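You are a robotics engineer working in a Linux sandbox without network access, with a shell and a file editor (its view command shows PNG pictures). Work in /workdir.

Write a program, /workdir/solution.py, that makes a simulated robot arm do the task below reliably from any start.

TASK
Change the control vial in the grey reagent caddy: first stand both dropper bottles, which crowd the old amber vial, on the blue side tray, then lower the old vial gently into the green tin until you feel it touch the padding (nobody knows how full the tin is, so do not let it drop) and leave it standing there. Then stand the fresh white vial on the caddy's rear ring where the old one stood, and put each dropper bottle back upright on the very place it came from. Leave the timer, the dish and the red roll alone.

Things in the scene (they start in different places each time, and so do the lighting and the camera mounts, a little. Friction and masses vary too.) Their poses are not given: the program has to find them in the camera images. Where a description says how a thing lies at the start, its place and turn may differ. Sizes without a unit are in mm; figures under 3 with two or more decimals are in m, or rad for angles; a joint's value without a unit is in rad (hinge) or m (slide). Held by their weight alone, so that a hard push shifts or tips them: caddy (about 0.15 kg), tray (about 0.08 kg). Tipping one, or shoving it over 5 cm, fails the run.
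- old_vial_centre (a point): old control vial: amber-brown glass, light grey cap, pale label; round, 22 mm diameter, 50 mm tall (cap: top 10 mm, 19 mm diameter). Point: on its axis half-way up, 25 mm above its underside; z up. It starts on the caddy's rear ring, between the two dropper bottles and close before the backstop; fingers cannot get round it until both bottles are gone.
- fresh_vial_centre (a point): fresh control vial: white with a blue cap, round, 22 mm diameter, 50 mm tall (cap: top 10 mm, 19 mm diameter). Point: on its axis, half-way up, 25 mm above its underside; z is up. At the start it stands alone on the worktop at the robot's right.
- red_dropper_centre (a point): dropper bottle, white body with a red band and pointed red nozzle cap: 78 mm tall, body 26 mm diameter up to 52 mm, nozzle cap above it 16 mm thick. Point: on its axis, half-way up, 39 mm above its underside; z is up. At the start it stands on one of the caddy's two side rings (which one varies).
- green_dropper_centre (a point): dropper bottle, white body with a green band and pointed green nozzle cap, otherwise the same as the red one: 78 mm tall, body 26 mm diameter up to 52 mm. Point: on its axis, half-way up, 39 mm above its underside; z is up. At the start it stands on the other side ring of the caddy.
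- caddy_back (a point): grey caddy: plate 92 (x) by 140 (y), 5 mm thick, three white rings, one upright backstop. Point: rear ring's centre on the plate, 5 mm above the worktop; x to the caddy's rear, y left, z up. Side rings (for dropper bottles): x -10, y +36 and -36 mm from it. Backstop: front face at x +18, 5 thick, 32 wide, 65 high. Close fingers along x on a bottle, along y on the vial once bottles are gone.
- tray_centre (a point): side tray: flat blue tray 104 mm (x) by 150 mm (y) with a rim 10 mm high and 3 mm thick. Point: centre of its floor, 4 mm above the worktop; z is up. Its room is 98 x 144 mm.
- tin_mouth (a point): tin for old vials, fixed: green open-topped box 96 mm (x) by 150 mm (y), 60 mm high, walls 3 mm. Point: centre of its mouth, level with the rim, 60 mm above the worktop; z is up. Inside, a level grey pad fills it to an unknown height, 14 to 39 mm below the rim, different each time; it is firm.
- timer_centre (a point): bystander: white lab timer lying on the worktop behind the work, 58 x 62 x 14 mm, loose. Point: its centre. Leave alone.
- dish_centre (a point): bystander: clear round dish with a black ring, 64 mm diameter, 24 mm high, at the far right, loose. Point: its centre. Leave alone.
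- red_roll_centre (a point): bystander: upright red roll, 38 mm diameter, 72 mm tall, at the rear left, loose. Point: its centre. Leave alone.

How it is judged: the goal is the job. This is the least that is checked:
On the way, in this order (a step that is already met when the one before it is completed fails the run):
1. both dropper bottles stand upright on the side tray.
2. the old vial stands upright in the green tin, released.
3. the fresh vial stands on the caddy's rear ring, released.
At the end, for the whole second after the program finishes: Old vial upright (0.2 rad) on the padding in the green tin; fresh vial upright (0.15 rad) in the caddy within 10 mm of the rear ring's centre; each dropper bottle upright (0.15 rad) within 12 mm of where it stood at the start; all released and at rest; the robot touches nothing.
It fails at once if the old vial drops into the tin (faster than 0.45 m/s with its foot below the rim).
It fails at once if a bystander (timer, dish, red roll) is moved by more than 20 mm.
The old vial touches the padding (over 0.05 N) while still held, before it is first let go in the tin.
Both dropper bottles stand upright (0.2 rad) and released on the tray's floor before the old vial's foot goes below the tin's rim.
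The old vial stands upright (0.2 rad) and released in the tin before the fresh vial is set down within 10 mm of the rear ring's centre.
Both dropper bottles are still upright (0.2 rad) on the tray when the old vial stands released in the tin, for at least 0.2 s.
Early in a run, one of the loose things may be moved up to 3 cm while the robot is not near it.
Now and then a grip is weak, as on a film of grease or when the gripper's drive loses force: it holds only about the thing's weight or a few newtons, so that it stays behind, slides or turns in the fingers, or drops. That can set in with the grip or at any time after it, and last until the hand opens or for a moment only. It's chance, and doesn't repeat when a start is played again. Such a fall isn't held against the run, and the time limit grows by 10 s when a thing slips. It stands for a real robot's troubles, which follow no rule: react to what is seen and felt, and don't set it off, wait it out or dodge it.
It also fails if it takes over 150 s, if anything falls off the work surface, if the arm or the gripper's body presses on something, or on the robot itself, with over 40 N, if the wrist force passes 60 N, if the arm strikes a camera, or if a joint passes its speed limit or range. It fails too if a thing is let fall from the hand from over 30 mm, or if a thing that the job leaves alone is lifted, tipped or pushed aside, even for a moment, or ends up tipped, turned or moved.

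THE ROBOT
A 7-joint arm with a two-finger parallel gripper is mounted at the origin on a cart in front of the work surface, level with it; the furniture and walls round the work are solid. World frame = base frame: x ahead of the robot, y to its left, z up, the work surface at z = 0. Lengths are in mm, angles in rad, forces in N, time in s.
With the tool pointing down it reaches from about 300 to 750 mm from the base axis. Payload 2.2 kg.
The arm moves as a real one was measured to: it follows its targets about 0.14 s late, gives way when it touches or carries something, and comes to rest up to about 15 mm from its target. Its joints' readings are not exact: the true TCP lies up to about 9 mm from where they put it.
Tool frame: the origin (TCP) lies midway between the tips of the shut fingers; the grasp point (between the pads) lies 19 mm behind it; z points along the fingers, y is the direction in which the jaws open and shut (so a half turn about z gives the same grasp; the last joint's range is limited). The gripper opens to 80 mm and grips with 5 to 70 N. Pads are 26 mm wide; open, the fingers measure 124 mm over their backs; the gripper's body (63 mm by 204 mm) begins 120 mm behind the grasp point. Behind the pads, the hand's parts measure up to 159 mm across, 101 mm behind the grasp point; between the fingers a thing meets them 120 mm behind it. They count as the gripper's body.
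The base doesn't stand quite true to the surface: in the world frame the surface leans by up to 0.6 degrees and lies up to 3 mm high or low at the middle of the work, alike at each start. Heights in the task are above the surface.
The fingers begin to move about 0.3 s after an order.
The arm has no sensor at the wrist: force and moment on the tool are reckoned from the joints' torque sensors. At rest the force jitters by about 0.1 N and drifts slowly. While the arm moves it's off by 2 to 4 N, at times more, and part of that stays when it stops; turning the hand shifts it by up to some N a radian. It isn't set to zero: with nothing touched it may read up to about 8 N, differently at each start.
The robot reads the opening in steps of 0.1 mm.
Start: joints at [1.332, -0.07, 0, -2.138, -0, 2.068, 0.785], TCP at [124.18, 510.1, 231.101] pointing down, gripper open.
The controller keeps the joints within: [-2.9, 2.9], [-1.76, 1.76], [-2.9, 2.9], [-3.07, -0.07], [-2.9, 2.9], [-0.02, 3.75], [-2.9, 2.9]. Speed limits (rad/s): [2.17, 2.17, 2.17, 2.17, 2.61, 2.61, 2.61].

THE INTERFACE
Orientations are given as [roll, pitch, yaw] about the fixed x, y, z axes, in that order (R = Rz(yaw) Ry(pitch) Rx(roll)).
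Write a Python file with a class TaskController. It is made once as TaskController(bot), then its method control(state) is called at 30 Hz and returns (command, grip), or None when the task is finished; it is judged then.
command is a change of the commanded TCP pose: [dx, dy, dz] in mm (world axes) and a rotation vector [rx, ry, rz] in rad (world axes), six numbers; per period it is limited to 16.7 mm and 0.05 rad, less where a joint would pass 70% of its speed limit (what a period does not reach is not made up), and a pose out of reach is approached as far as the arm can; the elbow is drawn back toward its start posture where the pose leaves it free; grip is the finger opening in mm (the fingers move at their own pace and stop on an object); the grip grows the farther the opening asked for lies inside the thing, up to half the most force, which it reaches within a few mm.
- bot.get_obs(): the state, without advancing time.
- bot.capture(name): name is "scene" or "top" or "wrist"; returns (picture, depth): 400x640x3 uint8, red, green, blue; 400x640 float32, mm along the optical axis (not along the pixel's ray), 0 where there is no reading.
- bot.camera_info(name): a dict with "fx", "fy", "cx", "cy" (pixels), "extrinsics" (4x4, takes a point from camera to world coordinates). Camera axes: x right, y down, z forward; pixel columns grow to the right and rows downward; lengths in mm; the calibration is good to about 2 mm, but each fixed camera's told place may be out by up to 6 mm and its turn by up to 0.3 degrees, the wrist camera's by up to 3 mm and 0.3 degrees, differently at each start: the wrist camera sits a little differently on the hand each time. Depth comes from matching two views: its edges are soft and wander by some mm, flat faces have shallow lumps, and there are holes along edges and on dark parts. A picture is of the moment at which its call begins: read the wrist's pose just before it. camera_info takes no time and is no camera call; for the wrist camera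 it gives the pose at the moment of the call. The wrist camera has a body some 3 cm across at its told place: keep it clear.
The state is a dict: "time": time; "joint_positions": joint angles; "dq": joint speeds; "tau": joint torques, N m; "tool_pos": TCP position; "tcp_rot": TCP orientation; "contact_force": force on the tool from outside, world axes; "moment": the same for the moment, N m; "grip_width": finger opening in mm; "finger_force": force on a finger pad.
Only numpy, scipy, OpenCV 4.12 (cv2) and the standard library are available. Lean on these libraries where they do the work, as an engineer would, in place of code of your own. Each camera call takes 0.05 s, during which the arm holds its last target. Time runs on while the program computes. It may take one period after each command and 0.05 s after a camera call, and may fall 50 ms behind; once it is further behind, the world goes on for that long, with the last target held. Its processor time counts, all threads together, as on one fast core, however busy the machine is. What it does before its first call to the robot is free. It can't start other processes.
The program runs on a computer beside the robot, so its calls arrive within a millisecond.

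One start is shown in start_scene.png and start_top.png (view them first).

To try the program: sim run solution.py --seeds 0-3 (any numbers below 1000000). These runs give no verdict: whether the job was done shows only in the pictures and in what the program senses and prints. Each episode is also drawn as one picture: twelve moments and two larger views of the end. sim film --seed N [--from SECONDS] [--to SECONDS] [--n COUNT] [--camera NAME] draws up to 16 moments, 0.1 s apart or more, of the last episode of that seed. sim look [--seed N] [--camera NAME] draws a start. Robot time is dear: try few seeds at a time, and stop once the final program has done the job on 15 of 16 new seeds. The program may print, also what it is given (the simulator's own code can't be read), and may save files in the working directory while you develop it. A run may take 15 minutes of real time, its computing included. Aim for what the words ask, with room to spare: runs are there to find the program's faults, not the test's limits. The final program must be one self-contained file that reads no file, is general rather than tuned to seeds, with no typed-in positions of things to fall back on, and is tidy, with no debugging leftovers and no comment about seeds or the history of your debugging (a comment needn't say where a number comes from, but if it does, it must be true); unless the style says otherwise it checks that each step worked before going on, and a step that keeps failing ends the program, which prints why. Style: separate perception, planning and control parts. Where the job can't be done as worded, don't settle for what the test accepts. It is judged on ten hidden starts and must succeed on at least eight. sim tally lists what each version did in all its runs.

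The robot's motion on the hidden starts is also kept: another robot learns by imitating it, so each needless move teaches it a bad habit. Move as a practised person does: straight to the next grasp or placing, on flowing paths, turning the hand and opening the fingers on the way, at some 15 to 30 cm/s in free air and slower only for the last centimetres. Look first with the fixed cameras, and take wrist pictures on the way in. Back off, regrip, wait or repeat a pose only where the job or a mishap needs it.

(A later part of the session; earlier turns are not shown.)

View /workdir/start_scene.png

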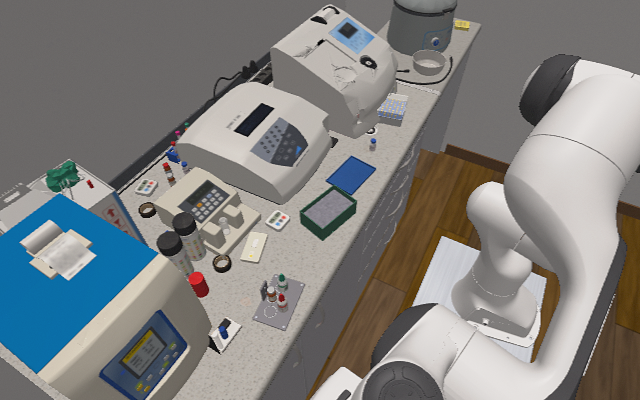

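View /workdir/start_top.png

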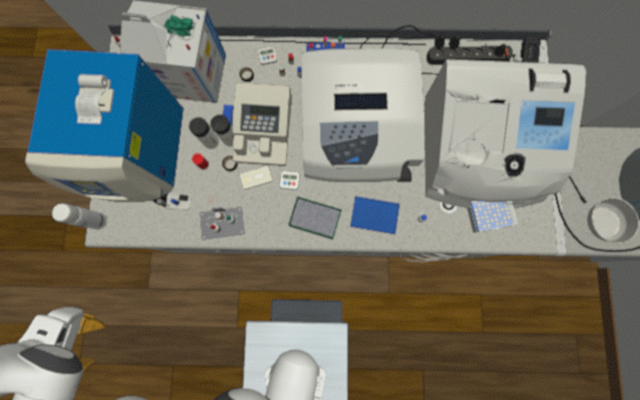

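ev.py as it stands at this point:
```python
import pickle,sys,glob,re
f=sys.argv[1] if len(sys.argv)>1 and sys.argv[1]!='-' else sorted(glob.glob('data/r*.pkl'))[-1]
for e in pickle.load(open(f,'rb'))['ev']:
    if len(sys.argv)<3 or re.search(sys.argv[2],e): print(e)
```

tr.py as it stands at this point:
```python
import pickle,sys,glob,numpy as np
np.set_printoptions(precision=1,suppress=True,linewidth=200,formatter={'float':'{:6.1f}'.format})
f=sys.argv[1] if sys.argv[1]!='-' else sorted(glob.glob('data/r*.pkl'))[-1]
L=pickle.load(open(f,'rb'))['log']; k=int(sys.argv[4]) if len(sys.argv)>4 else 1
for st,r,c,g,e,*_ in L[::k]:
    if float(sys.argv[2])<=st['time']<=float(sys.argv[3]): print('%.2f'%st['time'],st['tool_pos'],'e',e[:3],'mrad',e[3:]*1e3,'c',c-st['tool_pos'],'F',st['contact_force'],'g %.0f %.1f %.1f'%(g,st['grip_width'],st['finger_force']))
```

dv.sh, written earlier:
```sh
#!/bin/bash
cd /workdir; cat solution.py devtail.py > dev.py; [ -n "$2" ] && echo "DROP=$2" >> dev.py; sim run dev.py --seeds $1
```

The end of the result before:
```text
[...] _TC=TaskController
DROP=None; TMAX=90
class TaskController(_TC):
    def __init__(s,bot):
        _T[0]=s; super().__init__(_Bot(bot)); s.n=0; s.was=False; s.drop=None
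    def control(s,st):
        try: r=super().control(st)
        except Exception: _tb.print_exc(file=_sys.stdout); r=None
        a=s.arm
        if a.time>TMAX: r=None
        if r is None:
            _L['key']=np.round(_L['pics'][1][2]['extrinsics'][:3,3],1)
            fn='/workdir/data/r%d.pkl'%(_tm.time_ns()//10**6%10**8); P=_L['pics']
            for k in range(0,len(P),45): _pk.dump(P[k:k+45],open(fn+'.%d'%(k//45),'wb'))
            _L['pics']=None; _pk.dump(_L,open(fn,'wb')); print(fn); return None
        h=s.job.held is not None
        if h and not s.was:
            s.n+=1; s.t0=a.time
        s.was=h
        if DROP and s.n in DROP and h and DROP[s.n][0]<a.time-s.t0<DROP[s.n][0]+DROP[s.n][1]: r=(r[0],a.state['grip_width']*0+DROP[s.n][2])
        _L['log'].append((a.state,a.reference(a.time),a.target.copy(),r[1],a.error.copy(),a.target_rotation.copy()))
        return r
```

```bash
cd /workdir && ./dv.sh 8; ./dv.sh 11; ./dv.sh 13; python3 sm.py 3
```

```text
seed 8: ran (37.28 s, 0.26 s of it while the program computed)
  peaks (forces smoothed over 0.04 s; joint_speed as a share of its limit): {'wrist_N': 5.54, 'joint_speed': 0.54}
  printed:
    done after 35.9 s: everything stands in its place
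    /workdir/data/r32726380.pkl
seed 8 drawn, picture: /workdir/pics/film_48_8.png
1 run
seed 11: ran (36.18 s, 0.24 s of it while the program computed)
  peaks (forces smoothed over 0.04 s; joint_speed as a share of its limit): {'wrist_N': 8.58, 'joint_speed': 0.46}
  printed:
    done after 34.8 s: everything stands in its place
    /workdir/data/r32786910.pkl
seed 11 drawn, picture: /workdir/pics/film_49_11.png
1 run
seed 13: ran (37.73 s, 0.23 s of it while the program computed)
  peaks (forces smoothed over 0.04 s; joint_speed as a share of its limit): {'wrist_N': 6.73, 'joint_speed': 0.46}
  printed:
    done after 36.3 s: everything stands in its place
    /workdir/data/r32844174.pkl
seed 13 drawn, picture: /workdir/pics/film_50_13.png
1 run
data/r32726380.pkl T 35.8 vmax 303 lat<85 5.3@32.3 ez 4.6 stall 0.40 rooms [5.4, 12.5, 11.3, 14.2, 47.1, 22.8, 60.0, 6.7, 6.3, 11.3, 15.6, 7.6] detours []
    homes {'red': [-15.9, -40.7], 'green': [-26.2, 28.5], 'old': [-39.2, -14.1]} end err {'red': [0.0, -0.3], 'green': [-0.6, -0.4], 'fresh': [0.3, -1.7]}
data/r32786910.pkl T 34.8 vmax 332 lat<85 8.3@3.6 ez 6.0 stall 0.43 rooms [7.2, 23.4, 8.4, 26.1, 50.6, 28.0, 21.9, 5.8, 8.0, 11.2, 24.6, 6.9] detours []
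    homes {'red': [-11.1, -36.2], 'green': [-13.2, 37.4], 'old': [-42.4, 3.4]} end err {'red': [-0.5, -1.0], 'green': [0.4, -0.8], 'fresh': [0.4, -2.6]}
data/r32844174.pkl T 36.3 vmax 302 lat<85 6.8@20.1 ez 5.7 stall 0.17 rooms [13.5, 27.3, 15.8, 30.2, 9.2, 26.9, 21.3, 7.9, 12.3, 13.0, 26.7, 16.4] detours []
    homes {'red': [-29.4, 44.1], 'green': [-22.5, -37.4], 'old': [-0.6, -0.8]} end err {'red': [1.4, -0.8], 'green': [-1.1, 0.7], 'fresh': [3.2, -1.9]}
```

View /workdir/pics/film_48_8.png

```bash
cd /workdir && python3 ev.py data/r32844174.pkl | head -70; python3 tr.py data/r32786910.pkl 2.6 4.6 3
```

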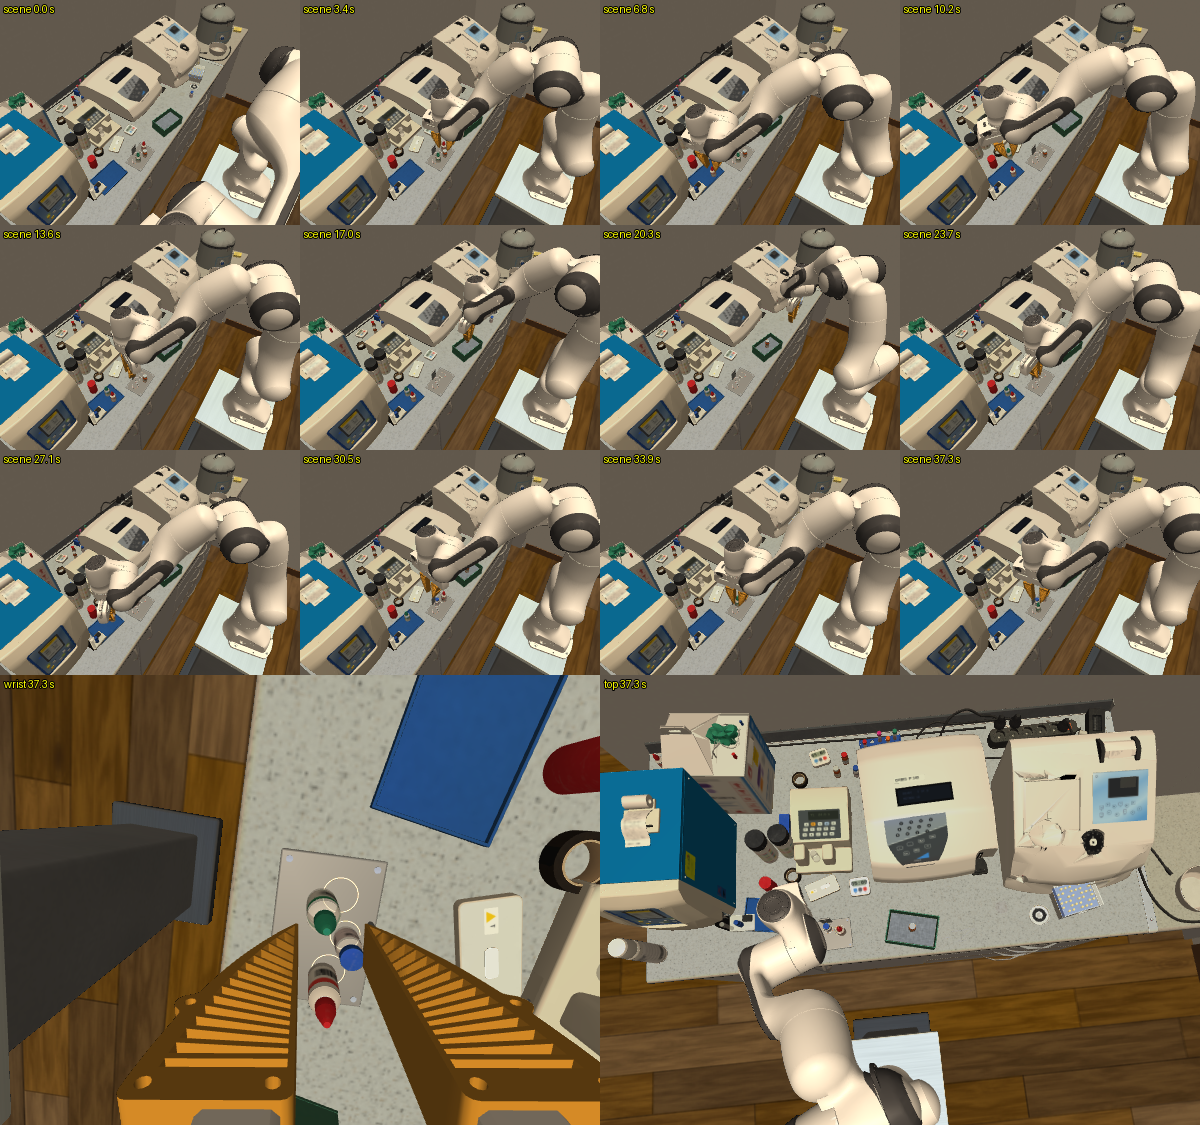

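```text
0.03 measure_mount_error #0 0ms [-0.5  1.3  0. ]
0.03 survey #1 179ms 
0.30 grasp 6ms [483.7 178.6  25. ] yaw 1.57 pitch 0.00 room 10.7 (131)
0.30 route 4ms n=1 delay 0.00 T 2.36 
1.83 refine_site #2 23ms (92, 140) [487.4 211.    5.4] -0.078 5.0
1.83 find_standing #2 0ms green bottle NONE
1.92 find_standing #2 7ms red bottle [481.1 255.9  10.8] ax 0.00 0.00 1.00 d=[-2.6 -2.1  0.4] loc=[-29.7  44.3   5.4]
1.92 find_standing #2 0ms old vial NONE
1.95 grasp 4ms [483.7 178.6  30.4] yaw 1.36 pitch 0.00 room 8.5 (130)
2.12 refine_site #3 19ms (92, 140) [487.1 210.2   5.1] -0.076 5.0
2.12 find_standing #3 8ms green bottle [481.4 173.7   9.6] ax 0.00 0.00 1.00 d=[-2.1 -4.1 -0.5] loc=[-22.9 -36.8   4.5]
2.20 find_standing #3 10ms red bottle [481.  254.8  10.3] ax 0.00 0.00 1.00 d=[ 0.3 -0.3 -0.3] loc=[-29.4  44.1   5.2]
2.20 find_standing #3 4ms old vial NONE
2.23 grasp 3ms [481.4 173.7  29.6] yaw 1.36 pitch 0.00 room 13.0 (133)
2.33 refine_site #4 20ms (92, 140) [487.  209.8   4.7] -0.079 5.0
2.33 find_standing #4 7ms green bottle [481.5 172.8   9.4] ax 0.00 0.00 1.00 d=[ 0.3 -0.6  0.3] loc=[-22.5 -37.4   4.7]
2.42 find_standing #4 5ms red bottle [480.7 253.9  10.3] ax 0.00 0.00 1.00 d=[-0.4 -0.6  0.5] loc=[-29.8  43.5   5.6]
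2.42 find_standing #4 7ms old vial [506.1 208.4   9. ] ax 0.00 0.00 1.00 d=[-0.9  0.2 -0.7] loc=[-0.9  0.1  4.3]
2.45 grasp 6ms [481.5 172.8  29.4] yaw 1.36 pitch 0.00 room 13.5 (133)
2.45 descent 0ms delay 0.00 before arrival 0.34
3.95 find_in_hand #5 12ms green bottle [ 0.1  0.  19.4] ax -0.01 0.00 -1.00 | green bottle [-0.7  0.  18.9] ax 0.00 0.00 -1.00
3.95 open_spots 7ms 
3.95 placing 3ms [481.  -32.7  22.9] yaw 1.36 pitch -0.00 room 27.5 (82)
3.95 route 4ms n=1 delay 0.00 T 1.26 
4.37 find_in_hand #6 12ms green bottle [-0.1  0.  19.4] ax -0.01 0.00 -1.00 | green bottle [-0.5  0.  18.9] ax 0.00 0.00 -1.00
4.45 refine_site #6 17ms ((104, 150), None)
4.45 open_spots 7ms 
4.45 placing 4ms [481.  -32.8  22.9] yaw 1.36 pitch -0.00 room 27.4 (82)
4.65 find_in_hand #7 12ms green bottle [-0.2  0.  19.5] ax -0.00 0.00 -1.00 | green bottle [-0.4  0.  18.9] ax 0.00 0.00 -1.00
4.73 refine_site #7 19ms (104, 150) [478.4  -9.    3.6] -0.051 4.0
4.73 open_spots 7ms 
4.73 placing 4ms [476.8 -40.7  26.5] yaw 1.36 pitch -0.00 room 27.3 (86)
4.87 find_in_hand #8 12ms green bottle [-0.   0.  19.3] ax -0.01 0.00 -1.00 | green bottle [-0.3  0.  18.9] ax 0.00 0.00 -1.00
4.95 refine_site #8 15ms (104, 150) [477.5 -10.    3.3] -0.053 4.0
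4.95 open_spots 7ms 
4.95 placing 3ms [475.9 -41.6  26.3] yaw 1.36 pitch -0.00 room 27.3 (87)
4.95 descent 4ms delay 0.00 before arrival 0.34
5.88 stop_on_contact 0ms pos [474.1 -41.9  26.1] push 9.6
6.65 find_standing #9 11ms green bottle [475.6 -42.4   7. ] ax 0.00 0.00 1.00 d=[ 1.8 -0.1 -0.2] loc=[ -11.4 -252.3    2.3]
6.65 grasp 7ms [480.7 253.9  30.3] yaw 1.49 pitch 0.00 room 15.4 (86)
6.65 route 4ms n=1 delay 0.00 T 1.59 
7.43 refine_site #10 27ms (92, 140) [486.5 210.    4.4] -0.081 5.0
7.43 find_standing #10 8ms red bottle [480.3 253.6   9.7] ax 0.00 0.00 1.00 d=[ 0.1 -0.5 -0.3] loc=[-29.7  42.9   5.4]
7.52 find_standing #10 9ms old vial [505.7 207.7   8.7] ax 0.00 0.00 1.00 d=[ 0.2 -0.9  0.1] loc=[-0.6 -0.8  4.3]
7.55 grasp 8ms [480.3 253.6  29.7] yaw 1.49 pitch 0.00 room 14.9 (86)
7.68 refine_site #11 27ms (92, 140) [486.6 209.2   4.6] -0.077 5.0
7.68 find_standing #11 17ms red bottle [480.9 253.9   9.6] ax 0.00 0.00 1.00 d=[ 0.6  1.1 -0.4] loc=[-29.1  44.1   4.9]
7.77 find_standing #11 6ms old vial [506.4 207.8   8.8] ax 0.00 0.00 1.00 d=[ 0.5  0.8 -0.1] loc=[-0.1  0.1  4.2]
7.80 grasp 5ms [480.9 253.9  29.6] yaw 1.49 pitch 0.00 room 15.8 (86)
7.80 descent 4ms delay 0.00 before arrival 0.44
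9.30 find_in_hand #12 15ms red bottle [ 1.2  0.  20.1] ax -0.01 0.00 -1.00 | red bottle [-0.2  0.  20.2] ax -0.00 0.00 -1.00
9.30 open_spots 7ms 
9.30 placing 4ms [479.2  21.6  27.5] yaw 1.49 pitch 0.00 room 30.2 (92)
9.30 route 4ms n=1 delay 0.00 T 1.36 
9.82 find_in_hand #13 15ms red bottle [ 1.1  0.  20. ] ax -0.01 0.00 -1.00 | red bottle [ 0.4  0.  20.2] ax -0.00 0.00 -1.00
9.90 refine_site #13 9ms (104, 150) [479.   -6.5   3.7] -0.052 4.0
9.93 find_standing #13 5ms green bottle NONE
9.93 open_spots 8ms 
9.93 placing 4ms [480.6  24.8  27.9] yaw 1.49 pitch 0.00 room 30.2 (92)
10.10 find_in_hand #14 12ms red bottle [ 1.3  0.  20. ] ax -0.02 0.00 -1.00 | red bottle [ 0.6  0.  20.2] ax -0.00 0.00 -1.00
10.18 refine_site #14 14ms ((104, 150), None)
10.22 find_standing #14 7ms green bottle NONE
10.22 open_spots 7ms 
10.22 placing 4ms [480.6  24.7  27.9] yaw 1.49 pitch 0.00 room 30.2 (92)
10.28 find_in_hand #15 11ms red bottle [ 1.1  0.  20. ] ax -0.01 0.00 -1.00 | red bottle [ 0.8  0.  20.2] ax -0.00 0.00 -1.00
10.37 refine_site #15 13ms (104, 150) [477.9  -9.4   3.7] -0.048 4.0
10.40 find_standing #15 6ms green bottle NONE
10.40 open_spots 7ms 
10.40 placing 3ms [479.4  21.8  27.8] yaw 1.49 pitch 0.00 room 30.2 (92)
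10.40 descent 3ms delay 0.00 before arrival 0.34
2.60 [ 384.9   35.7  138.2] e [  -1.2   -0.5   -1.7] mrad [ -21.1   23.0   -3.8] c [  27.9  -45.2  -10.5] F [  -2.1    0.6   -0.3] g 42 80.0 0.0
2.70 [ 395.8   10.9  131.8] e [   0.7    0.9   -0.1] mrad [  -9.3   19.2   -2.1] c [  40.4  -42.9   -7.5] F [  -2.0    0.1   -2.4] g 42 80.0 0.0
2.80 [ 410.3   -8.8  129.5] e [  -0.6   -2.9   -2.4] mrad [ -13.3   16.6    2.5] c [  34.0  -60.9  -18.4] F [  -0.2    1.5    0.7] g 42 80.0 0.0
2.95 [ 433.9  -50.1  121.0] e [  -1.7    2.5   -0.8] mrad [  -9.8   19.3   -1.3] c [  35.3  -23.1   -4.8] F [  -1.4    0.8   -0.6] g 42 70.8 0.0
3.05 [ 445.1  -68.9  116.6] e [   1.7    0.4   -0.7] mrad [  -5.4   11.6   -1.4] c [  28.3  -34.0  -24.4] F [  -2.3   -0.0   -1.4] g 42 61.0 0.0
3.15 [ 460.0  -79.1  111.8] e [  -3.0   -4.0   -3.0] mrad [ -13.0   14.1   -7.2] c [  -2.4  -26.6  -44.8] F [   1.1    2.0    2.1] g 42 51.0 0.0
3.25 [ 463.4  -95.3   93.6] e [  -1.6    4.9    1.8] mrad [   4.3   11.7   -7.1] c [   6.8   13.6  -37.0] F [  -0.3   -3.1   -1.2] g 42 43.4 0.0
3.35 [ 462.0  -94.7   73.9] e [   0.9    2.7    2.0] mrad [  16.9   -1.6    2.7] c [   5.3  -15.9  -44.1] F [  -2.5    0.7   -0.1] g 42 42.2 0.0
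3.45 [ 466.4  -88.8   54.3] e [  -3.5   -3.2    0.2] mrad [   9.9    3.6    0.7] c [  -9.0  -18.4  -30.4] F [   1.8    4.3    0.9] g 42 42.0 0.0
3.55 [ 462.1  -98.5   34.0] e [   0.8    6.5    3.3] mrad [  15.9   -6.5    4.3] c [  14.2   23.9   -1.6] F [  -2.1   -1.8   -3.0] g 42 42.0 0.0
3.65 [ 460.0  -95.1   24.6] e [   3.0    3.2    3.2] mrad [  15.5  -20.0    7.7] c [   4.1   -8.0    0.6] F [  -2.1    1.4   -1.0] g 6 42.0 0.0
3.75 [ 463.4  -89.6   23.5] e [  -0.5   -2.3    1.8] mrad [   8.0  -18.0    7.1] c [  -1.9   -9.1    2.5] F [   1.0    3.5   -1.0] g 6 42.0 0.0
3.85 [ 461.7  -95.2   22.8] e [   1.2    3.3    2.4] mrad [   5.8  -19.2   15.7] c [   5.1   12.2    6.1] F [  -1.8   -1.1   -0.9] g 6 42.0 0.0
3.95 [ 462.0  -92.9   22.2] e [   0.9    1.0    3.0] mrad [   2.8  -19.5   12.6] c [   2.1   -6.3    9.8] F [  -1.4    1.9    0.3] g 6 38.6 0.0
4.05 [ 462.7  -90.9   21.9] e [   0.2   -1.0    3.3] mrad [   2.1  -18.8    6.5] c [   1.7   -3.2   11.8] F [  -1.5    1.2   -0.4] g 6 29.6 0.0
4.15 [ 462.8  -93.3   22.7] e [   0.1    1.3    2.5] mrad [   3.1  -17.5    4.8] c [   4.4    6.3   23.0] F [  -1.4   -0.4   -0.2] g 6 23.2 35.0
4.25 [ 465.3  -92.3   26.4] e [  -2.4    0.4    1.2] mrad [   3.1  -10.3    0.8] c [  -8.2    3.2   36.0] F [  -1.4    0.8   -2.5] g 6 23.2 35.0
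4.35 [ 466.2  -91.0   36.0] e [  -3.3   -1.0    0.7] mrad [   1.8   -7.7    0.8] c [  -8.1    2.2   50.2] F [   0.5   -0.1   -3.1] g 6 23.2 35.0
4.50 [ 462.2  -89.5   64.1] e [   0.7   -2.4    0.5] mrad [  -9.7  -20.1    1.9] c [  -1.8    1.7   49.6] F [  -1.7    1.1   -2.3] g 6 23.2 35.0
4.60 [ 463.5  -89.3   88.4] e [  -0.6    0.2   -1.3] mrad [ -13.2  -16.8   -0.0] c [ -10.7   25.9   32.0] F [  -1.5   -1.5    0.1] g 6 23.2 35.0
```

```bash
cd /workdir && cat pl.py; ls *.py; ls data/*.pkl | tail -30; cat > pe.py <<'E'
import pickle,sys,numpy as np,cv2
fs=sys.argv[1:]
W=1500;H=200
img=np.full((H*len(fs),W,3),255,np.uint8)
for i,f in enumerate(fs):
    L=pickle.load(open(f,'rb'))['log'];t=np.array([l[0]['time'] for l in L]);e=np.array([l[4] for l in L]);z=np.array([l[0]['tool_pos'][2] for l in L])
    k=t<20
    for g in (-5,0,5): cv2.line(img,(0,i*H+H//2-g*10),(W,i*H+H//2-g*10),(200,200,200))
    cv2.polylines(img,[np.c_[t[k]*75,i*H+H-z[k]*.5].astype(np.int32)],False,(150,150,150))
    for a,c in enumerate([(0,0,255),(0,160,0),(255,0,0)]): cv2.polylines(img,[np.c_[t[k]*75,i*H+H/2-e[k,a]*10].astype(np.int32)],False,c)
    cv2.putText(img,f+' rms %s'%e[:,:3].std(0).round(2),(5,i*H+15),0,.5,0)
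cv2.imwrite('a.png',img)
E
python3 pe.py $(ls data/*.pkl | tail -11 | sed -n '1p;4p;6p;9,11p')
```

View /workdir/a.png

```text
import pickle,sys,glob,numpy as np,cv2
f=sys.argv[1] if len(sys.argv)>1 else sorted(glob.glob('data/r*.pkl'))[-1]
L=pickle.load(open(f,'rb'))['log']
t=np.array([l[0]['time'] for l in L]);x=np.array([l[0]['tool_pos'] for l in L]);e=np.array([l[4] for l in L]);F=np.array([l[0]['contact_force'] for l in L])
v=np.linalg.norm(np.gradient(x,t,axis=0),axis=1)
img=np.full((1200,1900,3),255,'u1');sx=1900/t[-1]
cols=[(0,0,255),(0,160,0),(255,0,0)]
def pl(row,ys,lo,hi,name,step):
    for g in np.arange(lo,hi+1e-6,step):
        Y=int(row*200+195-(g-lo)/(hi-lo)*190);cv2.line(img,(0,Y),(1900,Y),(220,220,220));cv2.putText(img,'%g'%g,(0,Y),0,.35,(0,0,0))
    cv2.putText(img,name,(40,row*200+20),0,.6,(0,0,0))
    for y,c in zip(ys,cols): cv2.polylines(img,[np.c_[t*sx,row*200+195-(np.clip(y,lo,hi)-lo)/(hi-lo)*190].astype('i4')],False,c,1,16)
for s in range(0,int(t[-1]),2): cv2.line(img,(int(s*sx),0),(int(s*sx),1200),(235,235,235));cv2.putText(img,str(s),(int(s*sx),1195),0,.4,(0,0,0))
pl(0,[v],0,400,'speed',100);pl(1,[x[:,2]],0,200,'z',50);pl(2,e[:,:3].T,-10,10,'err',5);pl(3,e[:,3:].T*1e3,-50,50,'rot err',25);pl(4,[F[:,2]],-10,30,'Fz',10)
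pl(5,[np.array([l[0]['grip_width'] for l in L]),np.array([l[0]['finger_force'] for l in L])],0,50,'grip',10)
cv2.imwrite('a.png',img)
cap.py
common.py
dev.py
devtail.py
ed.py
ev.py
ex1.py
fit1.py
fit2.py
fit3.py
mc.py
pic.py
pl.py
rp.py
salv.py
sm.py
solution.py
t1.py
t2.py
t3.py
t4.py
t5.py
t6.py
tr.py
tune.py
v.py
data/r31291988.pkl
data/r31293176.pkl
data/r31303901.pkl
data/r31310779.pkl
data/r31355376.pkl
data/r31364001.pkl
data/r31369637.pkl
data/r31381892.pkl
data/r32726380.pkl
data/r32786910.pkl
data/r32844174.pkl
data/s1799228005145854586.pkl
data/s1799228005188506356.pkl
data/s1799228005203819027.pkl
data/s1799228005222081740.pkl
data/s1799228009825817503.pkl
data/s1799228010041226077.pkl
data/s1799228010120557404.pkl
data/s1799228018501641318.pkl
data/s1799228018616799701.pkl
data/s1799228018632659662.pkl
data/s1799228021306360974.pkl
data/s1799228023668046714.pkl
data/s1799228023840347987.pkl
data/s1799228024014822512.pkl
data/s1799228026281930563.pkl
data/s1799228028625530330.pkl
data/s1799228028939580604.pkl
data/s1799228029092692814.pkl
data/s1799228031175910024.pkl
Traceback (most recent call last):
  File "/workdir/pe.py", line 6, in <module>
    L=pickle.load(open(f,'rb'))['log'];t=np.array([l[0]['time'] for l in L]);e=np.array([l[4] for l in L]);z=np.array([l[0]['tool_pos'][2] for l in L])
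      ~~~~~~~~~~~~~~~~~~~~~~~~~^^^^^^^
KeyError: 'log'
```

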